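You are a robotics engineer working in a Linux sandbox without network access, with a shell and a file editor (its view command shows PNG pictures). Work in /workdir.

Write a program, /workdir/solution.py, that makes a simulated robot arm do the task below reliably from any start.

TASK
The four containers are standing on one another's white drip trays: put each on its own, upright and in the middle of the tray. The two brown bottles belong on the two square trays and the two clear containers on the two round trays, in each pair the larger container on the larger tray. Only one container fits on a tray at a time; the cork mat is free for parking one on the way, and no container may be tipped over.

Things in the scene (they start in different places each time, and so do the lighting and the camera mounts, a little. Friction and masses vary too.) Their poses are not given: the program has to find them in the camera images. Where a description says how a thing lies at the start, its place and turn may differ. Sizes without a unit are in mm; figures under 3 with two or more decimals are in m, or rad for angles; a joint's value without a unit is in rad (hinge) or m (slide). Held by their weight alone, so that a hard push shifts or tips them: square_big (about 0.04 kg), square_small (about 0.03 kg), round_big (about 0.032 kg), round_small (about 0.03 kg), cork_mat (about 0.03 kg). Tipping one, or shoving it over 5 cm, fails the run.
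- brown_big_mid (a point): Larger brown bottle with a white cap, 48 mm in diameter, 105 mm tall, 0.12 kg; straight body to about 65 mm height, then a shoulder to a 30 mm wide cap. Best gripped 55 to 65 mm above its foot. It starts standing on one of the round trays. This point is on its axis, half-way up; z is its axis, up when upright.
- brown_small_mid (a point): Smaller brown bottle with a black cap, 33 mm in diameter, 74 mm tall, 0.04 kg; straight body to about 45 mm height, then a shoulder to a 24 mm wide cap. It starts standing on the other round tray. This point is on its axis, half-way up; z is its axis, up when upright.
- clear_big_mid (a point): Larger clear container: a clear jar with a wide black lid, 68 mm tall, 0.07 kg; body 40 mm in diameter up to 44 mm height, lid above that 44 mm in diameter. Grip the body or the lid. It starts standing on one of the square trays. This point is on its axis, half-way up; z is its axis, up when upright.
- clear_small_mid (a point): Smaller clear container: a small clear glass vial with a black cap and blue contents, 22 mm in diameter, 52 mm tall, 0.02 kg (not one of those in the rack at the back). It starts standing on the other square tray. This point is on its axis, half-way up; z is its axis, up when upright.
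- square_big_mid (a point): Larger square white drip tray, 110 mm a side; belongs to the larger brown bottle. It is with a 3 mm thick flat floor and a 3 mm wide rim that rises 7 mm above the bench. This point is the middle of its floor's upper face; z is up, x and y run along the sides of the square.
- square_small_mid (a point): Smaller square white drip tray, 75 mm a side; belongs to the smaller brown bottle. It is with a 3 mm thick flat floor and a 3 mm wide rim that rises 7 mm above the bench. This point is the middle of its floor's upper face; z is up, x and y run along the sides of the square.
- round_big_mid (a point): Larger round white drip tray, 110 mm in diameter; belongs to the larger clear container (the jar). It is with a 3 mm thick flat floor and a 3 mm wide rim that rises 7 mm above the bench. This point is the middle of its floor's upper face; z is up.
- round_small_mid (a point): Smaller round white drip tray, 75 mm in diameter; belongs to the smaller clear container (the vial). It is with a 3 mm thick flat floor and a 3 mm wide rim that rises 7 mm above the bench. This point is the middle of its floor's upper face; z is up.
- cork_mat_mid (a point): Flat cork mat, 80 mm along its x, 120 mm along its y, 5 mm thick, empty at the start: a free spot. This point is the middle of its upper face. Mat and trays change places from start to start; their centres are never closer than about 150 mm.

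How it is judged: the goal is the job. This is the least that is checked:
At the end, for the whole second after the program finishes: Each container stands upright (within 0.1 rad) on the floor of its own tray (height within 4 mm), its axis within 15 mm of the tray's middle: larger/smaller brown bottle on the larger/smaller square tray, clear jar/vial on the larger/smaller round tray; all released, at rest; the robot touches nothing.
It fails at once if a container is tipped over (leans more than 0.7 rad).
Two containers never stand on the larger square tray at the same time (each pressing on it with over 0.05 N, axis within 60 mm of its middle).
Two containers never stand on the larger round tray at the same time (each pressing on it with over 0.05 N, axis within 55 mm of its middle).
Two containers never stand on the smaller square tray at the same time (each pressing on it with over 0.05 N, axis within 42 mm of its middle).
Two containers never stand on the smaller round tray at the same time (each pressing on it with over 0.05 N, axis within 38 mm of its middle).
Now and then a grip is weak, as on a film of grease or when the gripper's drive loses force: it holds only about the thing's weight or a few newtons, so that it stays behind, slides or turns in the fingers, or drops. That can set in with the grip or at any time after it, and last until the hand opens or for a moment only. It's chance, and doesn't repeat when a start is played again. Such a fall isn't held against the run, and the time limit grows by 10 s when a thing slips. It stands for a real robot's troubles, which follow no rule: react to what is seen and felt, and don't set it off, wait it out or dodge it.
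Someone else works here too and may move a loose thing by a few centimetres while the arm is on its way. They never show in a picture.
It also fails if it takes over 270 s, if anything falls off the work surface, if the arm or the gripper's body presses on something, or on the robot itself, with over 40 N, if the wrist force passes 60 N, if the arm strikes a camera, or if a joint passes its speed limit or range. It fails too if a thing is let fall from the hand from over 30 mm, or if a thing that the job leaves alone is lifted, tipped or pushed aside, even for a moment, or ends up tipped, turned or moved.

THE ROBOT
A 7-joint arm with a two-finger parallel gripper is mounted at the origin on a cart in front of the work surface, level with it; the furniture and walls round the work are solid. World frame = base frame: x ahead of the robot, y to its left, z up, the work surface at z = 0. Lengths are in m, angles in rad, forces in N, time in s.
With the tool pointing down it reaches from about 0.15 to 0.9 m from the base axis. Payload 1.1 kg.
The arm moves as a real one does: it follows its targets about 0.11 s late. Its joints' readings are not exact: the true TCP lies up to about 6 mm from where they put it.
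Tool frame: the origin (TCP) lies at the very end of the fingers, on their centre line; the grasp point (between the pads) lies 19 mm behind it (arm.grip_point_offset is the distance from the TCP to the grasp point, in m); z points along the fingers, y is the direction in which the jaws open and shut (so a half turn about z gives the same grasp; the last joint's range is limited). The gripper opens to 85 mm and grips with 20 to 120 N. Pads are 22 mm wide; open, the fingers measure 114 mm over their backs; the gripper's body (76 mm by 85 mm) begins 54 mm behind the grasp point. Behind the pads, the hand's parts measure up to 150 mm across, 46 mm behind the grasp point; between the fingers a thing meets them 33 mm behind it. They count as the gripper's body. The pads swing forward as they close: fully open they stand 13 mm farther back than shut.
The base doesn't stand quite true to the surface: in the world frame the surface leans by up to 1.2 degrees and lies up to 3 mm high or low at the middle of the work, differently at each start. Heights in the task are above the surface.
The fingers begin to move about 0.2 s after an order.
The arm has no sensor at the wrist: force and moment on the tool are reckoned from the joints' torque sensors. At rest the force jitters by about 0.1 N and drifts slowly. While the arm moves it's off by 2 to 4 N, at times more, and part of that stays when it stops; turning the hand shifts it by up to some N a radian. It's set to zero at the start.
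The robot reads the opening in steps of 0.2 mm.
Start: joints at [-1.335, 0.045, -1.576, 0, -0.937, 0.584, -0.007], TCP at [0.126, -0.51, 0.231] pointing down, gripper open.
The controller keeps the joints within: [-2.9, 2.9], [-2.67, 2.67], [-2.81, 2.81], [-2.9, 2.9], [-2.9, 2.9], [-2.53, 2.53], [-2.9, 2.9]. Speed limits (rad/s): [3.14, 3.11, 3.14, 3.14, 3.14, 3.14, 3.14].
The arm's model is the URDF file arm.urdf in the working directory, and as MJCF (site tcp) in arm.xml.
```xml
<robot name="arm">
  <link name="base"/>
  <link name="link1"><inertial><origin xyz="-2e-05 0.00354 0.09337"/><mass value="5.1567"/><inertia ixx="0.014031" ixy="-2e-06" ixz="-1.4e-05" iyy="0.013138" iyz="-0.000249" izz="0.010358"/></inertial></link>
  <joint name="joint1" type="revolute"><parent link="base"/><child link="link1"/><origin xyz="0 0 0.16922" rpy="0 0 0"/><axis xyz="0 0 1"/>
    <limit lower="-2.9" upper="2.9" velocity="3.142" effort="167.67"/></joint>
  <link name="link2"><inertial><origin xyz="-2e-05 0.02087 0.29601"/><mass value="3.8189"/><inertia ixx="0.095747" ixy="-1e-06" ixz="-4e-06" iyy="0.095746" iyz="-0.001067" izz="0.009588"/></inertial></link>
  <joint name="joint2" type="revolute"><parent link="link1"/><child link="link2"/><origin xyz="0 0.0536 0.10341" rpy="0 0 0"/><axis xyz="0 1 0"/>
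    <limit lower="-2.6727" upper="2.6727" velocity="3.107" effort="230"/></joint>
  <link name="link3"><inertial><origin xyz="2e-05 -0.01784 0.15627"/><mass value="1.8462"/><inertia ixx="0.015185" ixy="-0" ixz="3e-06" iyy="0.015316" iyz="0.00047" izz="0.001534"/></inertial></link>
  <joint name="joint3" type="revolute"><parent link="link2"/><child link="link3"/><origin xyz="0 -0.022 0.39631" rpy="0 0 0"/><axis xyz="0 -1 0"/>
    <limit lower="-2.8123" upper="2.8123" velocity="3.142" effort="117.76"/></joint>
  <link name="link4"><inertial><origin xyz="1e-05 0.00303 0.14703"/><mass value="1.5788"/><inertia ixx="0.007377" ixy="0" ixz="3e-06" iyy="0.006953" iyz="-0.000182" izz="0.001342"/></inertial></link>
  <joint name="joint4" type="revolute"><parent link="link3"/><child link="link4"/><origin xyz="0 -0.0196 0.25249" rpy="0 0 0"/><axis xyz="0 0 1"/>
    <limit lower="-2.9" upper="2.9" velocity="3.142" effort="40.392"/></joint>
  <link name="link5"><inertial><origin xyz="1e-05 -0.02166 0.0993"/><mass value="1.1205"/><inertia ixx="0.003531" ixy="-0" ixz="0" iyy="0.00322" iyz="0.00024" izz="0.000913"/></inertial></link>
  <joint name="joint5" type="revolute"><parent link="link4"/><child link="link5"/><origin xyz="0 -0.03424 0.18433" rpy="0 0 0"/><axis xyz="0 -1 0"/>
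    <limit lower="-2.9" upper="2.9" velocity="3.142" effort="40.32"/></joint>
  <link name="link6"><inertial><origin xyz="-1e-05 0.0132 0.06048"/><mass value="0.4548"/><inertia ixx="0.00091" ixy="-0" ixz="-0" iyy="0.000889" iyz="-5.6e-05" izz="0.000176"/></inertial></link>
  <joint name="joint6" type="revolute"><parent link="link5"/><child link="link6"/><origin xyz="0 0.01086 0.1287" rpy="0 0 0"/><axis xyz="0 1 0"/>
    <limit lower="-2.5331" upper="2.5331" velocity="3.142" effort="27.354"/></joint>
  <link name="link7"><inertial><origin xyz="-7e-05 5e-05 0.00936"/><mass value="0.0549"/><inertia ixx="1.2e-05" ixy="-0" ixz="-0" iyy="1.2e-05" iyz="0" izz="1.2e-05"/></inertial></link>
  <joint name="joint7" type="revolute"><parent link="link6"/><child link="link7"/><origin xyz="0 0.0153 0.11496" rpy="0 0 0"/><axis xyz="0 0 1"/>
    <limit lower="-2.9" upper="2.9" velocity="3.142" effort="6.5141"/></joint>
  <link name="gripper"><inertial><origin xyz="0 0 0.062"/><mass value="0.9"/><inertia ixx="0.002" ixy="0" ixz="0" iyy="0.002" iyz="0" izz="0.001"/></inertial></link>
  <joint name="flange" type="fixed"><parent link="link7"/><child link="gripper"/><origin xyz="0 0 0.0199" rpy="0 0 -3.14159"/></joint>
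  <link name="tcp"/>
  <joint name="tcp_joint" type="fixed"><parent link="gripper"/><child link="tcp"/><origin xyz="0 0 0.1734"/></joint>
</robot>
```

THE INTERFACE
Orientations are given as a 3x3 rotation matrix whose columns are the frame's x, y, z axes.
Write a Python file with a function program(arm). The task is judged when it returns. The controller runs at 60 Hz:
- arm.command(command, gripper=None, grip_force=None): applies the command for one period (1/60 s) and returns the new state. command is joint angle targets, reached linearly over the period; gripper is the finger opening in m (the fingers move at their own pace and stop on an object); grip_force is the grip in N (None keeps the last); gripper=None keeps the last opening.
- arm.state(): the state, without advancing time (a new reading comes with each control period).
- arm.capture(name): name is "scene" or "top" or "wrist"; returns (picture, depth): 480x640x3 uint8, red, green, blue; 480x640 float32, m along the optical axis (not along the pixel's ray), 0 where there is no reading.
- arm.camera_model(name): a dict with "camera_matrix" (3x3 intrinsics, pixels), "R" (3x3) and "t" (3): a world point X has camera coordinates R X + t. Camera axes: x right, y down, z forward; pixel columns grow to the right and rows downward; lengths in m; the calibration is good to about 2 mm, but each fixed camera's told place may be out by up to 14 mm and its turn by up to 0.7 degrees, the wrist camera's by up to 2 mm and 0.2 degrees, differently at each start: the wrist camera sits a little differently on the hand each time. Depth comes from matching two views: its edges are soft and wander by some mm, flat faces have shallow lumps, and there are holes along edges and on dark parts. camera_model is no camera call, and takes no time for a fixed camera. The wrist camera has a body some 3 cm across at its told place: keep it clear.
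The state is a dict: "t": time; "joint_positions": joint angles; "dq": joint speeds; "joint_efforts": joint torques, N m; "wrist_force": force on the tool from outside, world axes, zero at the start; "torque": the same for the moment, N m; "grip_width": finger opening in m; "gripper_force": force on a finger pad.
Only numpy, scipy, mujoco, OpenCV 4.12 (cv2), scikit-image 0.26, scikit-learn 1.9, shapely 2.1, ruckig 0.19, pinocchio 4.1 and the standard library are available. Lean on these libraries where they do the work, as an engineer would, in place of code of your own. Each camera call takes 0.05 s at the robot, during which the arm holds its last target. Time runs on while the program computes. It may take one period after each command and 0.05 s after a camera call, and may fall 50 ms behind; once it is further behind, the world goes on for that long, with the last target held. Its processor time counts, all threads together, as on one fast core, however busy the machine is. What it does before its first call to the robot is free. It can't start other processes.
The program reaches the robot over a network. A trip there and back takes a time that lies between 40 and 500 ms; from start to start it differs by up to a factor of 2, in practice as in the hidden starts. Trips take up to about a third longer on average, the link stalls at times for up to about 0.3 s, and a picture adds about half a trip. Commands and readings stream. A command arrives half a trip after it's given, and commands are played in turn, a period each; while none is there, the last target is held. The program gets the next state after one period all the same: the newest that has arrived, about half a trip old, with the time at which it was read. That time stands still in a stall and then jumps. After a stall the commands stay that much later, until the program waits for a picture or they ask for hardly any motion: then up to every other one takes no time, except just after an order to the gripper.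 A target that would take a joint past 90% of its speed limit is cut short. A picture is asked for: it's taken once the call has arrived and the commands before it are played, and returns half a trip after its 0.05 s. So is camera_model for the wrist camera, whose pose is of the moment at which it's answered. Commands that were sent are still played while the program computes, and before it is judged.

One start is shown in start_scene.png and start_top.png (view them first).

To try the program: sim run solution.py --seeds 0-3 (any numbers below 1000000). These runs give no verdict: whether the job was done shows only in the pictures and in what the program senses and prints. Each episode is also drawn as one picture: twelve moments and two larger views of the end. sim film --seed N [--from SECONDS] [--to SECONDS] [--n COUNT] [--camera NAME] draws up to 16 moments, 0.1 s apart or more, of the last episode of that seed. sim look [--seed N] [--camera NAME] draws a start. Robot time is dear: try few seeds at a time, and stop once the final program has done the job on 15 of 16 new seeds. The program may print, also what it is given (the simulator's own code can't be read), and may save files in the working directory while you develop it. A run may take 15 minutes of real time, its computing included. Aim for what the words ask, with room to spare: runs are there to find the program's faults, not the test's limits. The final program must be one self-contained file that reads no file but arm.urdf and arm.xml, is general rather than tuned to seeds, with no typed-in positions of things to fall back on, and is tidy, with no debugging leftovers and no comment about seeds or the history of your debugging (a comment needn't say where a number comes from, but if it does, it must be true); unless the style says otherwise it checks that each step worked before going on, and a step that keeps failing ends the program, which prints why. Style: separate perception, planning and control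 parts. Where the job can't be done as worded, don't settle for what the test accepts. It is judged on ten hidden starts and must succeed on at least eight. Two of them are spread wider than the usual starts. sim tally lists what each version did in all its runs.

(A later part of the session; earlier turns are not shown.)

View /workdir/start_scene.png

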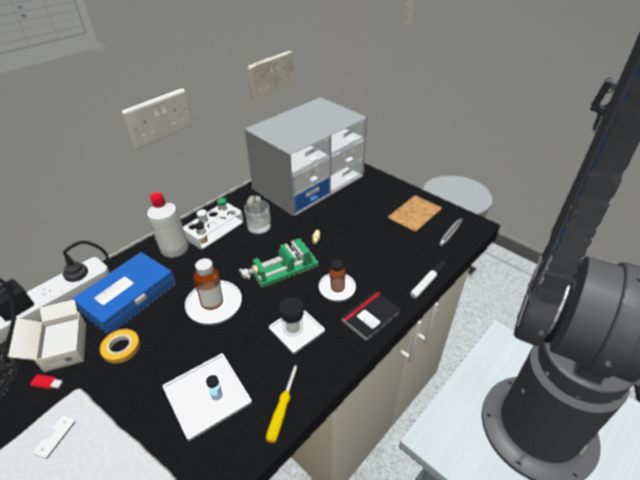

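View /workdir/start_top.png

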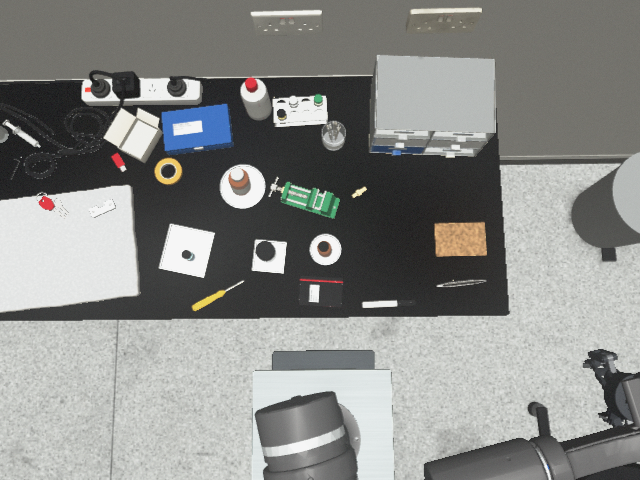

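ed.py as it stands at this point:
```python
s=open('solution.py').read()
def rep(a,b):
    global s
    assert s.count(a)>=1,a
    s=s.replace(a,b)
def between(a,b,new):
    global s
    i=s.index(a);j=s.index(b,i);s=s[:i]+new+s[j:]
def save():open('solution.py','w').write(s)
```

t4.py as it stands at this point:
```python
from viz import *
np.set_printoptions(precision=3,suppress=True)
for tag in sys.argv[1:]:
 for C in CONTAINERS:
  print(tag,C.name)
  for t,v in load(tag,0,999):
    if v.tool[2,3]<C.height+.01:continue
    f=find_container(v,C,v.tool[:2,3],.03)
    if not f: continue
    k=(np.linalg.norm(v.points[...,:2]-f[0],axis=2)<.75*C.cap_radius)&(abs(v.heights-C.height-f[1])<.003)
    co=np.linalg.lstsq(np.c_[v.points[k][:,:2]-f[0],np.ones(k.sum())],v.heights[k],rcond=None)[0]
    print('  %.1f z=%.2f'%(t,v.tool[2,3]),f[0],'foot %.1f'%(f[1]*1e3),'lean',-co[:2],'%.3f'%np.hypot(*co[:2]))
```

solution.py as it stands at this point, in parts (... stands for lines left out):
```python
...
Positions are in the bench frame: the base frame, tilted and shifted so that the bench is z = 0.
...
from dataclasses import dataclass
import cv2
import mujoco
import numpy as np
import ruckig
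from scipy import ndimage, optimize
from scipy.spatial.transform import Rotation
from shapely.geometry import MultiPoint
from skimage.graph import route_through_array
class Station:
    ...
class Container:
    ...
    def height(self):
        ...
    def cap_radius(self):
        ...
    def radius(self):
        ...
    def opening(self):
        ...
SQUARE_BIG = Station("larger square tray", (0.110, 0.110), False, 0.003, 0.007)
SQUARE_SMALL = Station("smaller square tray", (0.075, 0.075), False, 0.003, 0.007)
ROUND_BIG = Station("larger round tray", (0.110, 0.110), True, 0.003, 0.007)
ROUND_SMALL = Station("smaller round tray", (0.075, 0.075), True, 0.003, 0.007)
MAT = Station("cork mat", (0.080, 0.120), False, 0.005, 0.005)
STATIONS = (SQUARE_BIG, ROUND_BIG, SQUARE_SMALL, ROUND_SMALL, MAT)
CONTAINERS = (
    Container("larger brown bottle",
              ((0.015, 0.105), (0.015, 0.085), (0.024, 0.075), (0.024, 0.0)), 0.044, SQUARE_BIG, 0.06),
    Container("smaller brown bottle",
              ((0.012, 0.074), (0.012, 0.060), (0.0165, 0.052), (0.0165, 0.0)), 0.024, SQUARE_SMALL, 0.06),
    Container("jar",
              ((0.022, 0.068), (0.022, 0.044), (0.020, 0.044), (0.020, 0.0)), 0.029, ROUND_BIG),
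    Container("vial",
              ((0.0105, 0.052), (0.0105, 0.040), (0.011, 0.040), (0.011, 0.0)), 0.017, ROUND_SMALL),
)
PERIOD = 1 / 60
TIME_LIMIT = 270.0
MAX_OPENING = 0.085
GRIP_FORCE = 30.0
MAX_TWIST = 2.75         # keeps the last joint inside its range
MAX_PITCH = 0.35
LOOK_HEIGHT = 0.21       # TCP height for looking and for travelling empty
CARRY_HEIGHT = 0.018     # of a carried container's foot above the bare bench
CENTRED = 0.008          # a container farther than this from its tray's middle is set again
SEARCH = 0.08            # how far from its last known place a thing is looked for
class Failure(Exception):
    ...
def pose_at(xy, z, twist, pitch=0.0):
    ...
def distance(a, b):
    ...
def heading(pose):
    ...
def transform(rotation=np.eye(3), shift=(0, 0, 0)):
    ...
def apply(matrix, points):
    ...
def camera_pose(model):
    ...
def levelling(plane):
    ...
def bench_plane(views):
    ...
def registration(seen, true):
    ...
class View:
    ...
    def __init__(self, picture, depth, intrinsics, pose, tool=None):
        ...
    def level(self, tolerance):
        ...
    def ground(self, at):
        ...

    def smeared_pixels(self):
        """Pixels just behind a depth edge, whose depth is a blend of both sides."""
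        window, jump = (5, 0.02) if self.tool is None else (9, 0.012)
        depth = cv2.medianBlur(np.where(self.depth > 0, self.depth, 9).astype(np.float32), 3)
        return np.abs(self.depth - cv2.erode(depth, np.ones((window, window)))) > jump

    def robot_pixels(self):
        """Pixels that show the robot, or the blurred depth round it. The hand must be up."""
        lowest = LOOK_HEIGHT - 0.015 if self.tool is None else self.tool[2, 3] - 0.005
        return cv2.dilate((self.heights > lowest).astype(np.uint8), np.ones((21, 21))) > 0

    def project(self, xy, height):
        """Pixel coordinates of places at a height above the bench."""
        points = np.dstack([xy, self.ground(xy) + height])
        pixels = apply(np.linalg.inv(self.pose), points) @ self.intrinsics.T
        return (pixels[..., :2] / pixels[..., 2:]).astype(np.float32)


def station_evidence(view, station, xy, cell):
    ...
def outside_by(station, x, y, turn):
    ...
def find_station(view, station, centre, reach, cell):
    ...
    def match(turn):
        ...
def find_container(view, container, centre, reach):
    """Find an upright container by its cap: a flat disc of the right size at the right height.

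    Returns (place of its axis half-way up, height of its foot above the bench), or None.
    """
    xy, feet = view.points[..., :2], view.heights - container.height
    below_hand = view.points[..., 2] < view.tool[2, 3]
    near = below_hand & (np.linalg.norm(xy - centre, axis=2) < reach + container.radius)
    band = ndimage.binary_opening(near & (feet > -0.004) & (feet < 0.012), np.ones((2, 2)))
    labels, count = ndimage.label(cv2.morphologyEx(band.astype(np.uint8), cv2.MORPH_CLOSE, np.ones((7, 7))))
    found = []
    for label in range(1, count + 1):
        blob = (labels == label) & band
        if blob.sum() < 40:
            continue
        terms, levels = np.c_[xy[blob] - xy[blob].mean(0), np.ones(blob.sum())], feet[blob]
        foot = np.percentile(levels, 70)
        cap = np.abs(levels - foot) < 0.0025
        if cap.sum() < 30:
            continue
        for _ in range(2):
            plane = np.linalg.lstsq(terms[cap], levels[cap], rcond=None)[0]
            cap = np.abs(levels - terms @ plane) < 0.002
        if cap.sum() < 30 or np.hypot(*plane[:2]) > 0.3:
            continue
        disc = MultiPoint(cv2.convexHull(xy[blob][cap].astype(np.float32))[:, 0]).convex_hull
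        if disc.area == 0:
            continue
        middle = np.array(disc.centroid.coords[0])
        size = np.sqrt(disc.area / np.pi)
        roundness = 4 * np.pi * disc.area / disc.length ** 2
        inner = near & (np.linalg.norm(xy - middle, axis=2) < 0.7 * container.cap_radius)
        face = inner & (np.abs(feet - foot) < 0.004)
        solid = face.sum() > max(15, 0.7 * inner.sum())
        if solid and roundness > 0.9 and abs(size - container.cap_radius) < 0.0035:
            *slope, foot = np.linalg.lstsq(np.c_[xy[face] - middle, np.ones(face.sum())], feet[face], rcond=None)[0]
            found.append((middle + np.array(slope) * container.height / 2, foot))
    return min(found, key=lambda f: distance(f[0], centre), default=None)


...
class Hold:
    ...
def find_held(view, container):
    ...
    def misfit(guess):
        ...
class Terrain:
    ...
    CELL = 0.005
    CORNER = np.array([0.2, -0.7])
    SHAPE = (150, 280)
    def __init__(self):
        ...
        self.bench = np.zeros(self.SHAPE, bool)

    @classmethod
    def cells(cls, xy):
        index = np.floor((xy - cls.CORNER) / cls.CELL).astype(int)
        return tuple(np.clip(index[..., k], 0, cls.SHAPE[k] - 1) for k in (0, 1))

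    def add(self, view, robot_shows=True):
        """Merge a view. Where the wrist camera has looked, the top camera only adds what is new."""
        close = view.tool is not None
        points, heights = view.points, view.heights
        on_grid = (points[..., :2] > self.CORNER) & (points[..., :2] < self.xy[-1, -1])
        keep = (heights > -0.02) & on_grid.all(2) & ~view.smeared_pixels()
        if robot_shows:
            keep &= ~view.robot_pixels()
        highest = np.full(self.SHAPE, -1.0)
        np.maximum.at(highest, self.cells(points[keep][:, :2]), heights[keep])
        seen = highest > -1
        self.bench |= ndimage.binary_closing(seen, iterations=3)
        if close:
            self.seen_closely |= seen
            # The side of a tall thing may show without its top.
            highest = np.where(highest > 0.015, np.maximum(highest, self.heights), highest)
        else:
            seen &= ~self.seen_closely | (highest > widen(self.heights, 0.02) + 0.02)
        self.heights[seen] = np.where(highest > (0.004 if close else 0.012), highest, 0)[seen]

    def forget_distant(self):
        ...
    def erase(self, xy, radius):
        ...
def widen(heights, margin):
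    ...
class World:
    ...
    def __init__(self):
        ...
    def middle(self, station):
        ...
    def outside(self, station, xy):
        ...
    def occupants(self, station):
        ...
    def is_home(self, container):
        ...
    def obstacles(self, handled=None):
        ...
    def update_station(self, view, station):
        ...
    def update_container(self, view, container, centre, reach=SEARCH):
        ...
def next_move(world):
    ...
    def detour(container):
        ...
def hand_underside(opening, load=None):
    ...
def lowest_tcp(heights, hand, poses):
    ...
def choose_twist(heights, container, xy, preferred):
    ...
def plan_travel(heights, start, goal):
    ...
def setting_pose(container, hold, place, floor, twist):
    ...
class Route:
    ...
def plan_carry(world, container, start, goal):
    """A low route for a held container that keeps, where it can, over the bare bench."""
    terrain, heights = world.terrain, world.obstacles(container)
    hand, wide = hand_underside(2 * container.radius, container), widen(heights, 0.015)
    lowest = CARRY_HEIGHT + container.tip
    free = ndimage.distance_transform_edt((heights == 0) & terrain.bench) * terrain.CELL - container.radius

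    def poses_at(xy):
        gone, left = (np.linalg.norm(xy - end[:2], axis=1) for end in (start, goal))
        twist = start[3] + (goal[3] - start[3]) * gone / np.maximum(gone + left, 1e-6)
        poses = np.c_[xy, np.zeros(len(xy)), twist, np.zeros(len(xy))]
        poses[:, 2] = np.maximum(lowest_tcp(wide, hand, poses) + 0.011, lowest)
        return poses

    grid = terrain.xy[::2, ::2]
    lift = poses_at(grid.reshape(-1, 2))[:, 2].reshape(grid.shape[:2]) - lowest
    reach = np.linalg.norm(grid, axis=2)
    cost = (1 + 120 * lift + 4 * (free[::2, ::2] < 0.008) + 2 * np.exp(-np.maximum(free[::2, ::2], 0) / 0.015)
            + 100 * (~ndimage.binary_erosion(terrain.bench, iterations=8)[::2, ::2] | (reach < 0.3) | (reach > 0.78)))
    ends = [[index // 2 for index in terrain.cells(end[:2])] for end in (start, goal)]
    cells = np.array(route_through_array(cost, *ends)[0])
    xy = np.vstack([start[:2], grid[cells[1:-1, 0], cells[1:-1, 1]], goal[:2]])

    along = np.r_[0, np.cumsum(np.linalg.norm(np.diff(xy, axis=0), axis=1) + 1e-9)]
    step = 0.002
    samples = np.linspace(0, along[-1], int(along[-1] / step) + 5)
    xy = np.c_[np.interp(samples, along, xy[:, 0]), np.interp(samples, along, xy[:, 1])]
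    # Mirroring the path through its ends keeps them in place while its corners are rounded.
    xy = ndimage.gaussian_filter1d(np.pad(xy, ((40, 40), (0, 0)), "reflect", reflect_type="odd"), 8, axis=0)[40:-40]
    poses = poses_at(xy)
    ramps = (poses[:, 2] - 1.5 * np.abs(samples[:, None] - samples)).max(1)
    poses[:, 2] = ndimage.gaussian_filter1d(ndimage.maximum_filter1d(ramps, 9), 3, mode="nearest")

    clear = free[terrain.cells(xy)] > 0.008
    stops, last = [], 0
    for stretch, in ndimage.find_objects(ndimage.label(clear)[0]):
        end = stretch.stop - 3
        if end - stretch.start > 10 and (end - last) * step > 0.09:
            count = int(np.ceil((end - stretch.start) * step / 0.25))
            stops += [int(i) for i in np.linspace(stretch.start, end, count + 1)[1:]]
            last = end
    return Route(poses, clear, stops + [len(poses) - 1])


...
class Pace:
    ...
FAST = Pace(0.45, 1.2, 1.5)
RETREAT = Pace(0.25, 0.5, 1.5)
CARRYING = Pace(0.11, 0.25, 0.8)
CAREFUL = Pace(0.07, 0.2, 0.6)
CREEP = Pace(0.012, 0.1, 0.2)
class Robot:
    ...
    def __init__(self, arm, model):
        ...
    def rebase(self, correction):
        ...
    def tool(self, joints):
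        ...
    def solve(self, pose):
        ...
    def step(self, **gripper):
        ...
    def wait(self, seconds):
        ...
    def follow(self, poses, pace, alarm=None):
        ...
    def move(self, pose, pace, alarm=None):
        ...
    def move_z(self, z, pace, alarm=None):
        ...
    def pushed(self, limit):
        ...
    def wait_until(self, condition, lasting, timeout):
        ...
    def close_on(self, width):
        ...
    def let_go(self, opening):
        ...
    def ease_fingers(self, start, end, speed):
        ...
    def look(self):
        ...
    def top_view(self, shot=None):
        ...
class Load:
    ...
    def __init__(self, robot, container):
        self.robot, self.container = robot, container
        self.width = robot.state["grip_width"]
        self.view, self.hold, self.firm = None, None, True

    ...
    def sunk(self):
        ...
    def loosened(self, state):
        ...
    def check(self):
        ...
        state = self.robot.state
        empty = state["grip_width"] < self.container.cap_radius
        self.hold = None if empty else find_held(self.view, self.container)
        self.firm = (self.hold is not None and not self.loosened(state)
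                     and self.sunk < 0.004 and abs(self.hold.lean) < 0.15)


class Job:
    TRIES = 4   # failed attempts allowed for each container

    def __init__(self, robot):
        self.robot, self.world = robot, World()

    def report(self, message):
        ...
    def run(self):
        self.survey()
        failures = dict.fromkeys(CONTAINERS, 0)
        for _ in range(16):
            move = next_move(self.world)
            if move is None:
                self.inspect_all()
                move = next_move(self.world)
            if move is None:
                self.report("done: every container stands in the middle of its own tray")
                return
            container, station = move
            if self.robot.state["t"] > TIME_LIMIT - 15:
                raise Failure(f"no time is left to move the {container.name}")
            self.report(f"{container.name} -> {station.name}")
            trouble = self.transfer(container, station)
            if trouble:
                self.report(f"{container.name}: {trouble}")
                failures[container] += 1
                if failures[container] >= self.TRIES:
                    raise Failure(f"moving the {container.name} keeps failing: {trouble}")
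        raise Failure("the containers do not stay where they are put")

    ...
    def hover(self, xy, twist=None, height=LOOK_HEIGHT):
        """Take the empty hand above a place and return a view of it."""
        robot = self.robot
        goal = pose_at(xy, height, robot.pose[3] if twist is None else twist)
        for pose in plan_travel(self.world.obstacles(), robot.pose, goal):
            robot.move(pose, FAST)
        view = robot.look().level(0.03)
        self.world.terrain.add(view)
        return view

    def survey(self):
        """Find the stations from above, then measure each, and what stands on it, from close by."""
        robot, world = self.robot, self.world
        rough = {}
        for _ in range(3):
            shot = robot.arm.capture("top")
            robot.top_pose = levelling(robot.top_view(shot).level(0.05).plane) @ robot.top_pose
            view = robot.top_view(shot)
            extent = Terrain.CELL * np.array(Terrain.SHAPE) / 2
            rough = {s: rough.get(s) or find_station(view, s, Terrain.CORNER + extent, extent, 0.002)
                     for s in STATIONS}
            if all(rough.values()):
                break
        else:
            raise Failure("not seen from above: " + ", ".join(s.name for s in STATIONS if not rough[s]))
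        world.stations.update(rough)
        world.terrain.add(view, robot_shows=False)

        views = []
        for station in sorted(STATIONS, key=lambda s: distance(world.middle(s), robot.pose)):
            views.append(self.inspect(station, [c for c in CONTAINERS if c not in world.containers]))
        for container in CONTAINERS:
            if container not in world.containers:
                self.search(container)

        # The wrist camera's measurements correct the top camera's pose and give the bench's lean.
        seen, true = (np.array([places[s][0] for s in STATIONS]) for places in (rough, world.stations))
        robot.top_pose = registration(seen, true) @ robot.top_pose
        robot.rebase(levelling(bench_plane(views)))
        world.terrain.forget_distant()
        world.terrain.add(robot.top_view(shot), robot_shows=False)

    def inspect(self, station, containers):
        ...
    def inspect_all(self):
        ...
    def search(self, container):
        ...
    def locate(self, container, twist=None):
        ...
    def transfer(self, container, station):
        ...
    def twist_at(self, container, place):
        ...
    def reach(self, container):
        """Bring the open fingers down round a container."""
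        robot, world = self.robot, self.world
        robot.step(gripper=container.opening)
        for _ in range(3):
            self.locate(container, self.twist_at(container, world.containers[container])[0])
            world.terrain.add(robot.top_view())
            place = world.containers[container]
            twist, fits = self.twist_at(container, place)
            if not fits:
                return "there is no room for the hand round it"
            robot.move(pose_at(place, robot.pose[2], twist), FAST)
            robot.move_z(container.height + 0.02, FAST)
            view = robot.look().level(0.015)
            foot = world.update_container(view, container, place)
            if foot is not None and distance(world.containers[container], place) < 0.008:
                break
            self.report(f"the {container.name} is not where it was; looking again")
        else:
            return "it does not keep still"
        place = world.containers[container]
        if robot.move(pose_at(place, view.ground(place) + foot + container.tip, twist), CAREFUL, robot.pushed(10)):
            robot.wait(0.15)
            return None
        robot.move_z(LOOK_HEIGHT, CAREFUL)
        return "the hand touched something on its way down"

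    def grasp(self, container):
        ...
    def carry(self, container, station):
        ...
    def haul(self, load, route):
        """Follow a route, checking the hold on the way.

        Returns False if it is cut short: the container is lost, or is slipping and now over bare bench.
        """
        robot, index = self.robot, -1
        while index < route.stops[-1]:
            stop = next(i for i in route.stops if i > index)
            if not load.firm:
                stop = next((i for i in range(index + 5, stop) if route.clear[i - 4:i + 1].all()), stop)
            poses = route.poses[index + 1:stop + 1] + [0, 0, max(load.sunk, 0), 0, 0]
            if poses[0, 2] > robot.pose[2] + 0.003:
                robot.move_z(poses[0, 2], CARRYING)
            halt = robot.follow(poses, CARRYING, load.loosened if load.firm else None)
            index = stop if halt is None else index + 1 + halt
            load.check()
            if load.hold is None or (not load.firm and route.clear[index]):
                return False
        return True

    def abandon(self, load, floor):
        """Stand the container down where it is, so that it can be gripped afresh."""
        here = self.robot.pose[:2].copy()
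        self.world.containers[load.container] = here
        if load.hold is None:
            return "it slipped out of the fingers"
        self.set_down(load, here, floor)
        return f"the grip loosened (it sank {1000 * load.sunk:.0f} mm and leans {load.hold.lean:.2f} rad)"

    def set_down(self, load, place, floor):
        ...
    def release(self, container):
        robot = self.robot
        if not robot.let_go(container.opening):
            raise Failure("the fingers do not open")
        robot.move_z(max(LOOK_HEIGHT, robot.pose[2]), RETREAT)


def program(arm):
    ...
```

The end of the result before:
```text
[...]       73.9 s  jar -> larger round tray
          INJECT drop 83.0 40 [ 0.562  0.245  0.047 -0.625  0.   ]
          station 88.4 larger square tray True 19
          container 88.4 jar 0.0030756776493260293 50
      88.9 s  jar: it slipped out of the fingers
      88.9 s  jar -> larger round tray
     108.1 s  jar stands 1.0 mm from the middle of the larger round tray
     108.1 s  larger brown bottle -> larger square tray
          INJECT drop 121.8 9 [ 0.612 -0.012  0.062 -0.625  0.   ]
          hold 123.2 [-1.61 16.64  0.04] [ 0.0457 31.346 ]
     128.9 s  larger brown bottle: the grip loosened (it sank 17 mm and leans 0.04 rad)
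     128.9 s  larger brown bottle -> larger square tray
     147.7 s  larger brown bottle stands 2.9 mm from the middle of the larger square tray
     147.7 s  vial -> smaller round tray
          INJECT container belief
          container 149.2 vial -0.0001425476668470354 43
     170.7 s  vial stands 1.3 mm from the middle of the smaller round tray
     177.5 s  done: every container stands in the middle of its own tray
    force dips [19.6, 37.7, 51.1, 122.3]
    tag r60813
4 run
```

```bash
cd /workdir; cat > t7.py <<'E'
import glob,pickle
from solution import *
for f in sorted(glob.glob('tops/*')):
    im,dep,c=pickle.load(open(f,'rb'));v=View(im,dep,c['camera_matrix'],camera_pose(c)).level(.05)
    v=View(im,dep,c['camera_matrix'],levelling(v.plane)@camera_pose(c));T=Terrain()
    T.add(v,False) if 'robot_shows' in open('solution.py').read() else T.add(v)
    k=(T.heights>.19)&(T.xy[...,0]<.8)
    if k.any():print(f,k.sum(),T.xy[k].min(0).round(2),T.xy[k].max(0).round(2),T.heights[k].max())
E
python t7.py
```

```text
tops/2f4770.pkl 25 [ 0.2  -0.51] [ 0.21 -0.38] 0.6756424
tops/6cc63e.pkl 18 [ 0.2  -0.51] [ 0.21 -0.41] 0.6716939
tops/769a33.pkl 13 [ 0.2  -0.51] [ 0.21 -0.47] 0.35141113
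tops/7f09fe.pkl 5 [ 0.2  -0.51] [ 0.2  -0.49] 0.33147147
tops/9b0563.pkl 4 [ 0.2 -0.5] [ 0.2  -0.48] 0.32341692
tops/bbf47b.pkl 13 [ 0.2  -0.52] [ 0.21 -0.49] 0.3510749
tops/c7b368.pkl 4 [ 0.2 -0.5] [ 0.2  -0.49] 0.34672415
tops/e58d40.pkl 3 [ 0.2  -0.49] [ 0.2  -0.48] 0.31433025
tops/e8d5c9.pkl 9 [ 0.2  -0.52] [ 0.21 -0.49] 0.3472775
```

```bash
cd /workdir; python - <<'E'
from ed import *
between("    def robot_pixels(self):","    def project(",'''    def robot_pixels(self, tcp):
        """Pixels that show the robot, or the blurred depth round it, when its hand is up at tcp."""
        xy = self.points[..., :2]
        along = np.clip(xy @ tcp[:2] / (tcp[:2] @ tcp[:2]), 0, 1)
        by_the_arm = np.linalg.norm(xy - along[..., None] * tcp[:2], axis=2) < 0.25
        robot = by_the_arm & (self.points[..., 2] > tcp[2] - 0.015)
        return cv2.dilate(robot.astype(np.uint8), np.ones((21, 21))) > 0

''')
rep("def add(self, view, robot_shows=True):","def add(self, view, tcp):")
rep('''~view.smeared_pixels()
        if robot_shows:
            keep &= ~view.robot_pixels()
''','''~view.smeared_pixels() & ~view.robot_pixels(tcp)
''')
rep("world.terrain.add(view, robot_shows=False)","parked = robot.pose.copy()\n        world.terrain.add(view, parked)")
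rep("robot.top_view(shot), robot_shows=False)","robot.top_view(shot), parked)")
rep("self.world.terrain.add(view)","self.world.terrain.add(view, robot.pose)")
rep("world.terrain.add(robot.top_view())","world.terrain.add(robot.top_view(), robot.pose)")
rep('''        inner = near & (np.linalg.norm(xy - middle, axis=2) < 0.7 * container.cap_radius)
''','''        away = np.linalg.norm(xy - middle, axis=2)
        inner = near & (away < 0.7 * container.cap_radius)
''')
rep('''        if solid and roundness > 0.9 and''','''        around = view.heights[below_hand & (np.abs(away - container.radius - 0.012) < 0.005)]
        free_standing = np.sum(around < 0.02) > 0.3 * len(around)
        if solid and free_standing and roundness > 0.9 and''')
rep('''    clear = free[terrain.cells(xy)] > 0.008
''','''    room = lowest_tcp(widen(heights, 0.005), hand_underside(container.opening), poses) < container.tip - 0.005
    clear = room & (free[terrain.cells(xy)] > 0.008)
''')
between("        self.view, self.hold, self.firm = None","class Job:",'''        self.hold = Hold(ahead=0.0, drop=container.tip, lean=0.0)
        self.first_lean = None
        self.view, self.firm, self.lost = None, True, False

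    @property
    def sunk(self):
        return self.hold.drop - self.container.tip

    def loosened(self, state):
        return abs(state["grip_width"] - self.width) > 0.002 or state["gripper_force"] < GRIP_FORCE / 2

    def check(self):
        """Stop and look: is the container still there, and still held as it was taken?"""
        for _ in range(2):
            self.view = self.robot.look().level(0.015)
            self.lost = self.robot.state["grip_width"] < self.container.cap_radius
            hold = None if self.lost else find_held(self.view, self.container)
            if self.lost or hold is not None:
                break
        if hold is None:
            self.firm = False
            return
        self.hold = hold
        if self.first_lean is None:
            self.first_lean = np.clip(hold.lean, -0.22, 0.22)
        self.firm = (not self.loosened(self.robot.state) and self.sunk < 0.004
                     and abs(hold.lean - self.first_lean) < 0.08)


''')
rep("if load.hold is None or (not","if load.lost or (not")
rep('''        if load.hold is None:
            return "it slipped''','''        if load.lost:
            return "it slipped''')
rep("TRIES = 4 ","TRIES = 5 ")
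rep('''        robot.move_z(max(LOOK_HEIGHT, robot.pose[2]), RETREAT)''','''        robot.move_z(max(LOOK_HEIGHT, robot.pose[2]), RETREAT)''')
rep('''            if move is None:
                self.inspect_all()''','''            if move is None and self.robot.state["t"] < TIME_LIMIT - 20:
                self.inspect_all()''')
save()
E
sed -i 's/T.add(v,False) if.*/T.add(v,np.array([.126,-.51,.231]))/' t7.py; python t7.py; python t4.py r48406 | grep -A12 "larger brown"| head -14; sed -n '/^class Job/,$p' solution.py; sh mkfault.sh;  sim run fault.py --seeds 27,28,30,31 | grep -v -e drawn -e printed
```

```text
r48406 larger brown bottle
  11.3 z=0.21 [0.607 0.295] foot 2.6 lean [ 0.007 -0.033] 0.034
  50.4 z=0.21 [0.606 0.297] foot 2.7 lean [ 0.014 -0.04 ] 0.042
  52.7 z=0.12 [0.605 0.296] foot 2.7 lean [ 0.013 -0.042] 0.044
  64.7 z=0.21 [0.512 0.3  ] foot 4.5 lean [0.069 0.006] 0.069
  66.3 z=0.21 [0.511 0.299] foot 4.2 lean [0.071 0.005] 0.071
  68.7 z=0.13 [0.511 0.299] foot 4.5 lean [ 0.086 -0.004] 0.086
  80.6 z=0.21 [0.505 0.295] foot 3.8 lean [ 0.023 -0.005] 0.024
  85.0 z=0.13 [0.506 0.295] foot 3.7 lean [0.113 0.017] 0.115
  96.8 z=0.21 [0.504 0.29 ] foot 3.8 lean [ 0.011 -0.011] 0.016
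  98.1 z=0.21 [0.505 0.292] foot 3.7 lean [0.034 0.008] 0.035
  100.6 z=0.13 [0.504 0.29 ] foot 3.9 lean [0.054 0.018] 0.057
  112.3 z=0.21 [0.502 0.287] foot 3.6 lean [-0.004 -0.009] 0.010
class Job:
    TRIES = 5   # failed attempts allowed for each container

    def __init__(self, robot):
        self.robot, self.world = robot, World()

    def report(self, message):
        print(f"{self.robot.state['t']:6.1f} s  {message}")

    def run(self):
        self.survey()
        failures = dict.fromkeys(CONTAINERS, 0)
        for _ in range(16):
            move = next_move(self.world)
            if move is None and self.robot.state["t"] < TIME_LIMIT - 20:
                self.inspect_all()
                move = next_move(self.world)
            if move is None:
                self.report("done: every container stands in the middle of its own tray")
                return
            container, station = move
            if self.robot.state["t"] > TIME_LIMIT - 15:
                raise Failure(f"no time is left to move the {container.name}")
            self.report(f"{container.name} -> {station.name}")
            trouble = self.transfer(container, station)
            if trouble:
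                self.report(f"{container.name}: {trouble}")
                failures[container] += 1
                if failures[container] >= self.TRIES:
                    raise Failure(f"moving the {container.name} keeps failing: {trouble}")
        raise Failure("the containers do not stay where they are put")

    # ---- looking ----

    def hover(self, xy, twist=None, height=LOOK_HEIGHT):
        """Take the empty hand above a place and return a view of it."""
        robot = self.robot
        goal = pose_at(xy, height, robot.pose[3] if twist is None else twist)
        for pose in plan_travel(self.world.obstacles(), robot.pose, goal):
            robot.move(pose, FAST)
        view = robot.look().level(0.03)
        self.world.terrain.add(view, robot.pose)
        return view

    def survey(self):
        """Find the stations from above, then measure each, and what stands on it, from close by."""
        robot, world = self.robot, self.world
        rough = {}
        for _ in range(3):
            shot = robot.arm.capture("top")
            robot.top_pose = levelling(robot.top_view(shot).level(0.05).plane) @ robot.top_pose
            view = robot.top_view(shot)
            extent = Terrain.CELL * np.array(Terrain.SHAPE) / 2
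            rough = {s: rough.get(s) or find_station(view, s, Terrain.CORNER + extent, extent, 0.002)
                     for s in STATIONS}
            if all(rough.values()):
                break
        else:
            raise Failure("not seen from above: " + ", ".join(s.name for s in STATIONS if not rough[s]))
        world.stations.update(rough)
        parked = robot.pose.copy()
        world.terrain.add(view, parked)

        views = []
        for station in sorted(STATIONS, key=lambda s: distance(world.middle(s), robot.pose)):
            views.append(self.inspect(station, [c for c in CONTAINERS if c not in world.containers]))
        for container in CONTAINERS:
            if container not in world.containers:
                self.search(container)

        # The wrist camera's measurements correct the top camera's pose and give the bench's lean.
        seen, true = (np.array([places[s][0] for s in STATIONS]) for places in (rough, world.stations))
        robot.top_pose = registration(seen, true) @ robot.top_pose
        robot.rebase(levelling(bench_plane(views)))
        world.terrain.forget_distant()
        world.terrain.add(robot.top_view(shot), parked)

    def inspect(self, station, containers):
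        """Look at a station from above, and at any of the containers that stand on or by it."""
        world = self.world
        for height in (LOOK_HEIGHT, LOOK_HEIGHT + 0.08):
            view = self.hover(world.middle(station), height=height)
            if world.update_station(view, station):
                for container in containers:
                    world.update_container(view, container, world.middle(station), 0.06)
                return view
        raise Failure(f"the {station.name} cannot be found")

    def inspect_all(self):
        """Check that nothing has been moved since it was put down."""
        for container in sorted(CONTAINERS, key=lambda c: distance(self.world.containers[c], self.robot.pose)):
            view = self.inspect(container.home, [])
            if self.world.update_container(view, container, self.world.containers[container]) is None:
                self.search(container)

    def search(self, container):
        """Look more widely for a container that is not where it was expected."""
        world = self.world
        places = [world.containers[container]] if container in world.containers else []
        for place in places + [world.middle(s) for s in STATIONS]:
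            view = self.hover(place, height=LOOK_HEIGHT + 0.08)
            if world.update_container(view, container, place, 0.2) is not None:
                return
        raise Failure(f"the {container.name} is not standing anywhere in sight")

    def locate(self, container, twist=None):
        """Measure a container and the stations next to it from above, searching for it if need be."""
        world = self.world
        place = world.containers[container]
        view = self.hover(place, twist)
        for station in STATIONS:
            if world.outside(station, place) < 0.03:
                world.update_station(view, station)
        if world.update_container(view, container, place) is None:
            self.search(container)

    # ---- handling: each step returns None, or what went wrong ----

    def transfer(self, container, station):
        trouble = self.reach(container)
        if trouble:
            return trouble
        trouble = self.grasp(container) or self.carry(container, station)
        self.release(container)
        self.locate(container)
        if trouble:
            return trouble
        error = distance(self.world.containers[container], self.world.middle(station))
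        self.report(f"{container.name} stands {1000 * error:.1f} mm from the middle of the {station.name}")
        return "it was not set down in the middle" if error > (0.03 if station is MAT else CENTRED) else None

    def twist_at(self, container, place):
        return choose_twist(self.world.obstacles(container), container, place, self.robot.pose[3])

    def reach(self, container):
        """Bring the open fingers down round a container."""
        robot, world = self.robot, self.world
        robot.step(gripper=container.opening)
        for _ in range(3):
            self.locate(container, self.twist_at(container, world.containers[container])[0])
            world.terrain.add(robot.top_view(), robot.pose)
            place = world.containers[container]
            twist, fits = self.twist_at(container, place)
            if not fits:
                return "there is no room for the hand round it"
            robot.move(pose_at(place, robot.pose[2], twist), FAST)
            robot.move_z(container.height + 0.02, FAST)
            view = robot.look().level(0.015)
            foot = world.update_container(view, container, place)
            if foot is not None and distance(world.containers[container], place) < 0.008:
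                break
            self.report(f"the {container.name} is not where it was; looking again")
        else:
            return "it does not keep still"
        place = world.containers[container]
        if robot.move(pose_at(place, view.ground(place) + foot + container.tip, twist), CAREFUL, robot.pushed(10)):
            robot.wait(0.15)
            return None
        robot.move_z(LOOK_HEIGHT, CAREFUL)
        return "the hand touched something on its way down"

    def grasp(self, container):
        """Close the fingers; check their width and force."""
        strong = self.robot.close_on(2 * container.radius)
        width = self.robot.state["grip_width"]
        if abs(width - 2 * container.radius) > 0.005:
            return f"the fingers closed to {1000 * width:.0f} mm"
        return None if strong else "the grip is weak"

    def carry(self, container, station):
        """Lift the gripped container and stand it on a station, or sooner if it slips."""
        robot, world = self.robot, self.world
        load = Load(robot, container)
        floor = robot.pose[2] - container.tip
        robot.move_z(CARRY_HEIGHT + container.tip, CAREFUL, load.loosened)
        load.check()
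        if not load.firm:
            return self.abandon(load, floor)

        for _ in range(4):
            goal = world.middle(station)
            twist, fits = self.twist_at(container, goal)
            if not fits:
                self.abandon(load, floor)
                return f"there is no room for the hand on the {station.name}"
            if not self.haul(load, plan_carry(world, container, robot.pose, pose_at(goal, 0, twist))):
                return self.abandon(load, load.view.ground(robot.pose))
            if not world.update_station(load.view, station):
                self.report(f"the {station.name} is hidden; using its last known place")
            floor = load.view.ground(robot.pose) + station.floor
            if not load.firm or distance(world.middle(station), robot.pose) < 0.015:
                break
            self.report(f"the {station.name} is not where it was; following it")
        self.set_down(load, world.middle(station), floor)
        return None

    def haul(self, load, route):
        """Follow a route, checking the hold on the way.

        Returns False if it is cut short: the container is lost, or is slipping and now over bare bench.
        """
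        robot, index = self.robot, -1
        while index < route.stops[-1]:
            stop = next(i for i in route.stops if i > index)
            if not load.firm:
                stop = next((i for i in range(index + 5, stop) if route.clear[i - 4:i + 1].all()), stop)
            poses = route.poses[index + 1:stop + 1] + [0, 0, max(load.sunk, 0), 0, 0]
            if poses[0, 2] > robot.pose[2] + 0.003:
                robot.move_z(poses[0, 2], CARRYING)
            halt = robot.follow(poses, CARRYING, load.loosened if load.firm else None)
            index = stop if halt is None else index + 1 + halt
            load.check()
            if load.lost or (not load.firm and route.clear[index]):
                return False
        return True

    def abandon(self, load, floor):
        """Stand the container down where it is, so that it can be gripped afresh."""
        here = self.robot.pose[:2].copy()
        self.world.containers[load.container] = here
        if load.lost:
            return "it slipped out of the fingers"
        self.set_down(load, here, floor)
        return f"the grip loosened (it sank {1000 * load.sunk:.0f} mm and leans {load.hold.lean:.2f} rad)"

    def set_down(self, load, place, floor):
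        """Lower the held container, upright, until its foot is on the floor at a place."""
        robot = self.robot
        contact = setting_pose(load.container, load.hold, place, floor, robot.pose[3])
        robot.move(pose_at(contact, max(robot.pose[2], contact[2] + 0.003), *contact[3:]), CAREFUL)
        if robot.move_z(contact[2] + 0.003, CAREFUL, robot.pushed(10)):
            robot.move_z(contact[2] + 0.0002, CREEP, robot.pushed(6))
        robot.wait(0.15)
        self.world.containers[load.container] = np.array(place)

    def release(self, container):
        robot = self.robot
        if not robot.let_go(container.opening):
            raise Failure("the fingers do not open")
        robot.move_z(max(LOOK_HEIGHT, robot.pose[2]), RETREAT)


def program(arm):
    model = mujoco.MjModel.from_xml_path("arm.xml")
    job = Job(Robot(arm, model))
    try:
        job.run()
    except Failure as failure:
        job.report(f"stopped: {failure}")
    job.robot.wait(0.3)
seed 27: ran (196.86 s, 5.22 s of it while the program computed)
  peaks (forces smoothed over 0.04 s; joint_speed as a share of its limit): {'wrist_N': 18.83, 'joint_speed': 0.44}
      11.9 s  larger brown bottle -> cork mat
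          INJECT station belief
          INJECT drop 24.6 9 [ 0.455 -0.349  0.062 -1.409  0.   ]
          hold 27.0 [-0.51 20.4  -0.05] [ 0.0442 39.6831]
      32.5 s  larger brown bottle: the grip loosened (it sank 20 mm and leans -0.05 rad)
      32.5 s  jar -> larger round tray
          INJECT container belief
          container 34.2 jar 0.0030575262000475923 42
      47.5 s  jar: the grip loosened (it sank -1 mm and leans -0.02 rad)
      47.5 s  jar -> larger round tray
          hold 55.3 [-4.800e-01  1.458e+01 -1.000e-02] [0.0432 3.5804]
      61.5 s  jar: the grip loosened (it sank 15 mm and leans -0.01 rad)
      61.5 s  jar -> larger round tray
      81.8 s  jar stands 2.9 mm from the middle of the larger round tray
      81.8 s  smaller brown bottle -> smaller square tray
          INJECT drop 94.2 16 [ 0.496  0.147  0.042 -1.875  0.   ]
          hold 95.5 [-0.42 18.9  -0.09] [ 0.0306 29.9622]
     102.1 s  smaller brown bottle: the grip loosened (it sank 19 mm and leans -0.09 rad)
     102.1 s  smaller brown bottle -> smaller square tray
     119.5 s  smaller brown bottle stands 2.5 mm from the middle of the smaller square tray
     119.5 s  vial -> smaller round tray
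          INJECT drop 129.6 9 [ 0.471  0.194  0.037 -1.875  0.   ]
          hold 131.8 [-4.380e+00  2.034e+01  2.000e-02] [1.93000e-02 3.16086e+01]
     137.9 s  vial: the grip loosened (it sank 20 mm and leans 0.02 rad)
     137.9 s  larger brown bottle -> larger square tray
          INJECT container belief
          station 140.7 cork mat True 39
          container 140.7 larger brown bottle -0.00028843762322396213 39
     168.8 s  larger brown bottle stands 3.3 mm from the middle of the larger square tray
     168.8 s  vial -> smaller round tray
          INJECT station belief
          station 170.6 smaller round tray True 38
     188.0 s  vial stands 2.9 mm from the middle of the smaller round tray
     194.8 s  done: every container stands in the middle of its own tray
    force dips [25.2, 40.7, 54.6, 94.8, 130.2]
    tag r3641
seed 28: ran (144.02 s, 5.31 s of it while the program computed)
  peaks (forces smoothed over 0.04 s; joint_speed as a share of its limit): {'wrist_N': 15.64, 'joint_speed': 0.4}
      11.3 s  smaller brown bottle -> cork mat
          INJECT drop 22.9 9 [ 0.43  -0.038  0.042  0.     0.   ]
          hold 24.1 [ 1.75 17.53 -0.04] [ 0.0307 29.7327]
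      30.0 s  smaller brown bottle: the grip loosened (it sank 18 mm and leans -0.04 rad)
      30.0 s  jar -> larger round tray
          INJECT station belief
          station 42.2 larger round tray True 42
      42.8 s  the larger round tray is not where it was; following it
          INJECT drop 43.3 9 [0.38  0.152 0.048 0.    0.   ]
          hold 44.1 [-6.660e+00  1.491e+01 -1.000e-02] [ 0.0422 30.4846]
      50.7 s  jar stands 1.1 mm from the middle of the larger round tray
      50.7 s  larger brown bottle -> larger square tray
      63.9 s  larger brown bottle: the grip is weak
      63.9 s  larger brown bottle -> larger square tray
          INJECT station belief
          station 74.6 larger square tray True 39
      75.2 s  the larger square tray is not where it was; following it
          INJECT drop 76.0 16 [0.465 0.325 0.063 0.    0.   ]
          hold 76.8 [ 1.33 16.43 -0.03] [0.0499 0.1541]
          hold 78.3 [ 1.34 16.51 -0.03] [ 0.0457 30.7565]
      84.8 s  larger brown bottle stands 3.6 mm from the middle of the larger square tray
      84.8 s  vial -> smaller round tray
          INJECT container belief
          container 86.7 vial 0.0029125476959123175 42
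     111.8 s  vial stands 1.9 mm from the middle of the smaller round tray
     111.8 s  smaller brown bottle -> smaller square tray
          INJECT station belief
          station 125.8 smaller square tray True 39
     126.4 s  the smaller square tray is not where it was; following it
     134.9 s  smaller brown bottle stands 2.0 mm from the middle of the smaller square tray
     142.0 s  done: every container stands in the middle of its own tray
    force dips [23.5, 43.8, 58.4, 76.5]
    tag r5936
seed 30: ran (179.52 s, 5.66 s of it while the program computed)
  peaks (forces smoothed over 0.04 s; joint_speed as a share of its limit): {'wrist_N': 15.87, 'joint_speed': 0.42}
      11.0 s  larger brown bottle -> cork mat
      23.6 s  larger brown bottle: the grip is weak
      23.6 s  larger brown bottle -> cork mat
      36.5 s  larger brown bottle: the grip loosened (it sank -1 mm and leans -0.07 rad)
      36.5 s  larger brown bottle -> cork mat
          INJECT station belief
          INJECT drop 47.7 40 [ 0.446 -0.033  0.062  0.5    0.   ]
          hold 48.3 [ 2.99 16.83 -0.03] [0.0484 0.    ]
      54.1 s  larger brown bottle: the grip loosened (it sank 17 mm and leans -0.03 rad)
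      54.1 s  jar -> larger round tray
          INJECT container belief
          container 55.6 jar 0.003117881699165558 42
      72.3 s  jar stands 1.1 mm from the middle of the larger round tray
      72.3 s  smaller brown bottle -> smaller square tray
          INJECT drop 81.3 9 [0.495 0.317 0.042 0.5   0.   ]
          hold 82.7 [ 9.4  14.82 -0.06] [ 0.0306 29.3827]
      88.8 s  smaller brown bottle: the grip loosened (it sank 15 mm and leans -0.06 rad)
      88.8 s  smaller brown bottle -> smaller square tray
     105.1 s  smaller brown bottle stands 1.4 mm from the middle of the smaller square tray
     105.1 s  vial -> smaller round tray
          INJECT drop 119.8 16 [0.648 0.054 0.035 0.625 0.   ]
          hold 121.2 [-8.62 16.38 -0.06] [2.05000e-02 2.96485e+01]
     128.1 s  vial: the grip loosened (it sank 16 mm and leans -0.06 rad)
     128.1 s  larger brown bottle -> larger square tray
     146.4 s  larger brown bottle stands 2.0 mm from the middle of the larger square tray
     146.4 s  vial -> smaller round tray
          station 161.9 smaller round tray True 59
     162.3 s  the smaller round tray is not where it was; following it
     170.8 s  vial stands 1.9 mm from the middle of the smaller round tray
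     177.4 s  done: every container stands in the middle of its own tray
    force dips [18.1, 30.1, 81.8, 120.4]
    tag r38868
seed 31: ran (176.66 s, 5.96 s of it while the program computed)
  peaks (forces smoothed over 0.04 s; joint_speed as a share of its limit): {'wrist_N': 29.0, 'joint_speed': 0.39}
      12.3 s  larger brown bottle -> cork mat
          INJECT drop 23.3 16 [ 0.453 -0.013  0.062  0.001  0.   ]
          hold 24.5 [0.000e+00 1.789e+01 1.000e-02] [ 0.0455 31.3449]
      30.4 s  larger brown bottle: the grip loosened (it sank 18 mm and leans 0.01 rad)
      30.4 s  vial -> smaller round tray
      55.4 s  vial stands 2.5 mm from the middle of the smaller round tray
      55.4 s  larger brown bottle -> larger square tray
          INJECT station belief
          INJECT drop 65.7 16 [ 0.429 -0.08   0.062  0.125  0.   ]
          hold 68.3 [ 3.970e+00  2.225e+01 -1.000e-02] [ 0.0445 34.5827]
      73.9 s  larger brown bottle: the grip loosened (it sank 22 mm and leans -0.01 rad)
      73.9 s  larger brown bottle -> larger square tray
          station 84.6 larger square tray True 42
      85.2 s  the larger square tray is not where it was; following it
          INJECT drop 85.8 9 [ 0.455 -0.286  0.062  0.125  0.   ]
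          hold 88.0 [-5.680e+00  1.519e+01  1.000e-02] [ 0.0457 31.3418]
      93.6 s  larger brown bottle stands 2.1 mm from the middle of the larger square tray
      93.6 s  smaller brown bottle -> cork mat
     119.9 s  smaller brown bottle stands 3.5 mm from the middle of the cork mat
     119.9 s  jar -> larger round tray
          INJECT station belief
          station 133.7 larger round tray True 43
     134.3 s  the larger round tray is not where it was; following it
     142.7 s  jar stands 2.9 mm from the middle of the larger round tray
     142.7 s  smaller brown bottle -> smaller square tray
     166.7 s  smaller brown bottle stands 3.7 mm from the middle of the smaller square tray
     174.5 s  done: every container stands in the middle of its own tray
    force dips [23.9, 66.3, 86.4]
    tag r14012
4 run
```

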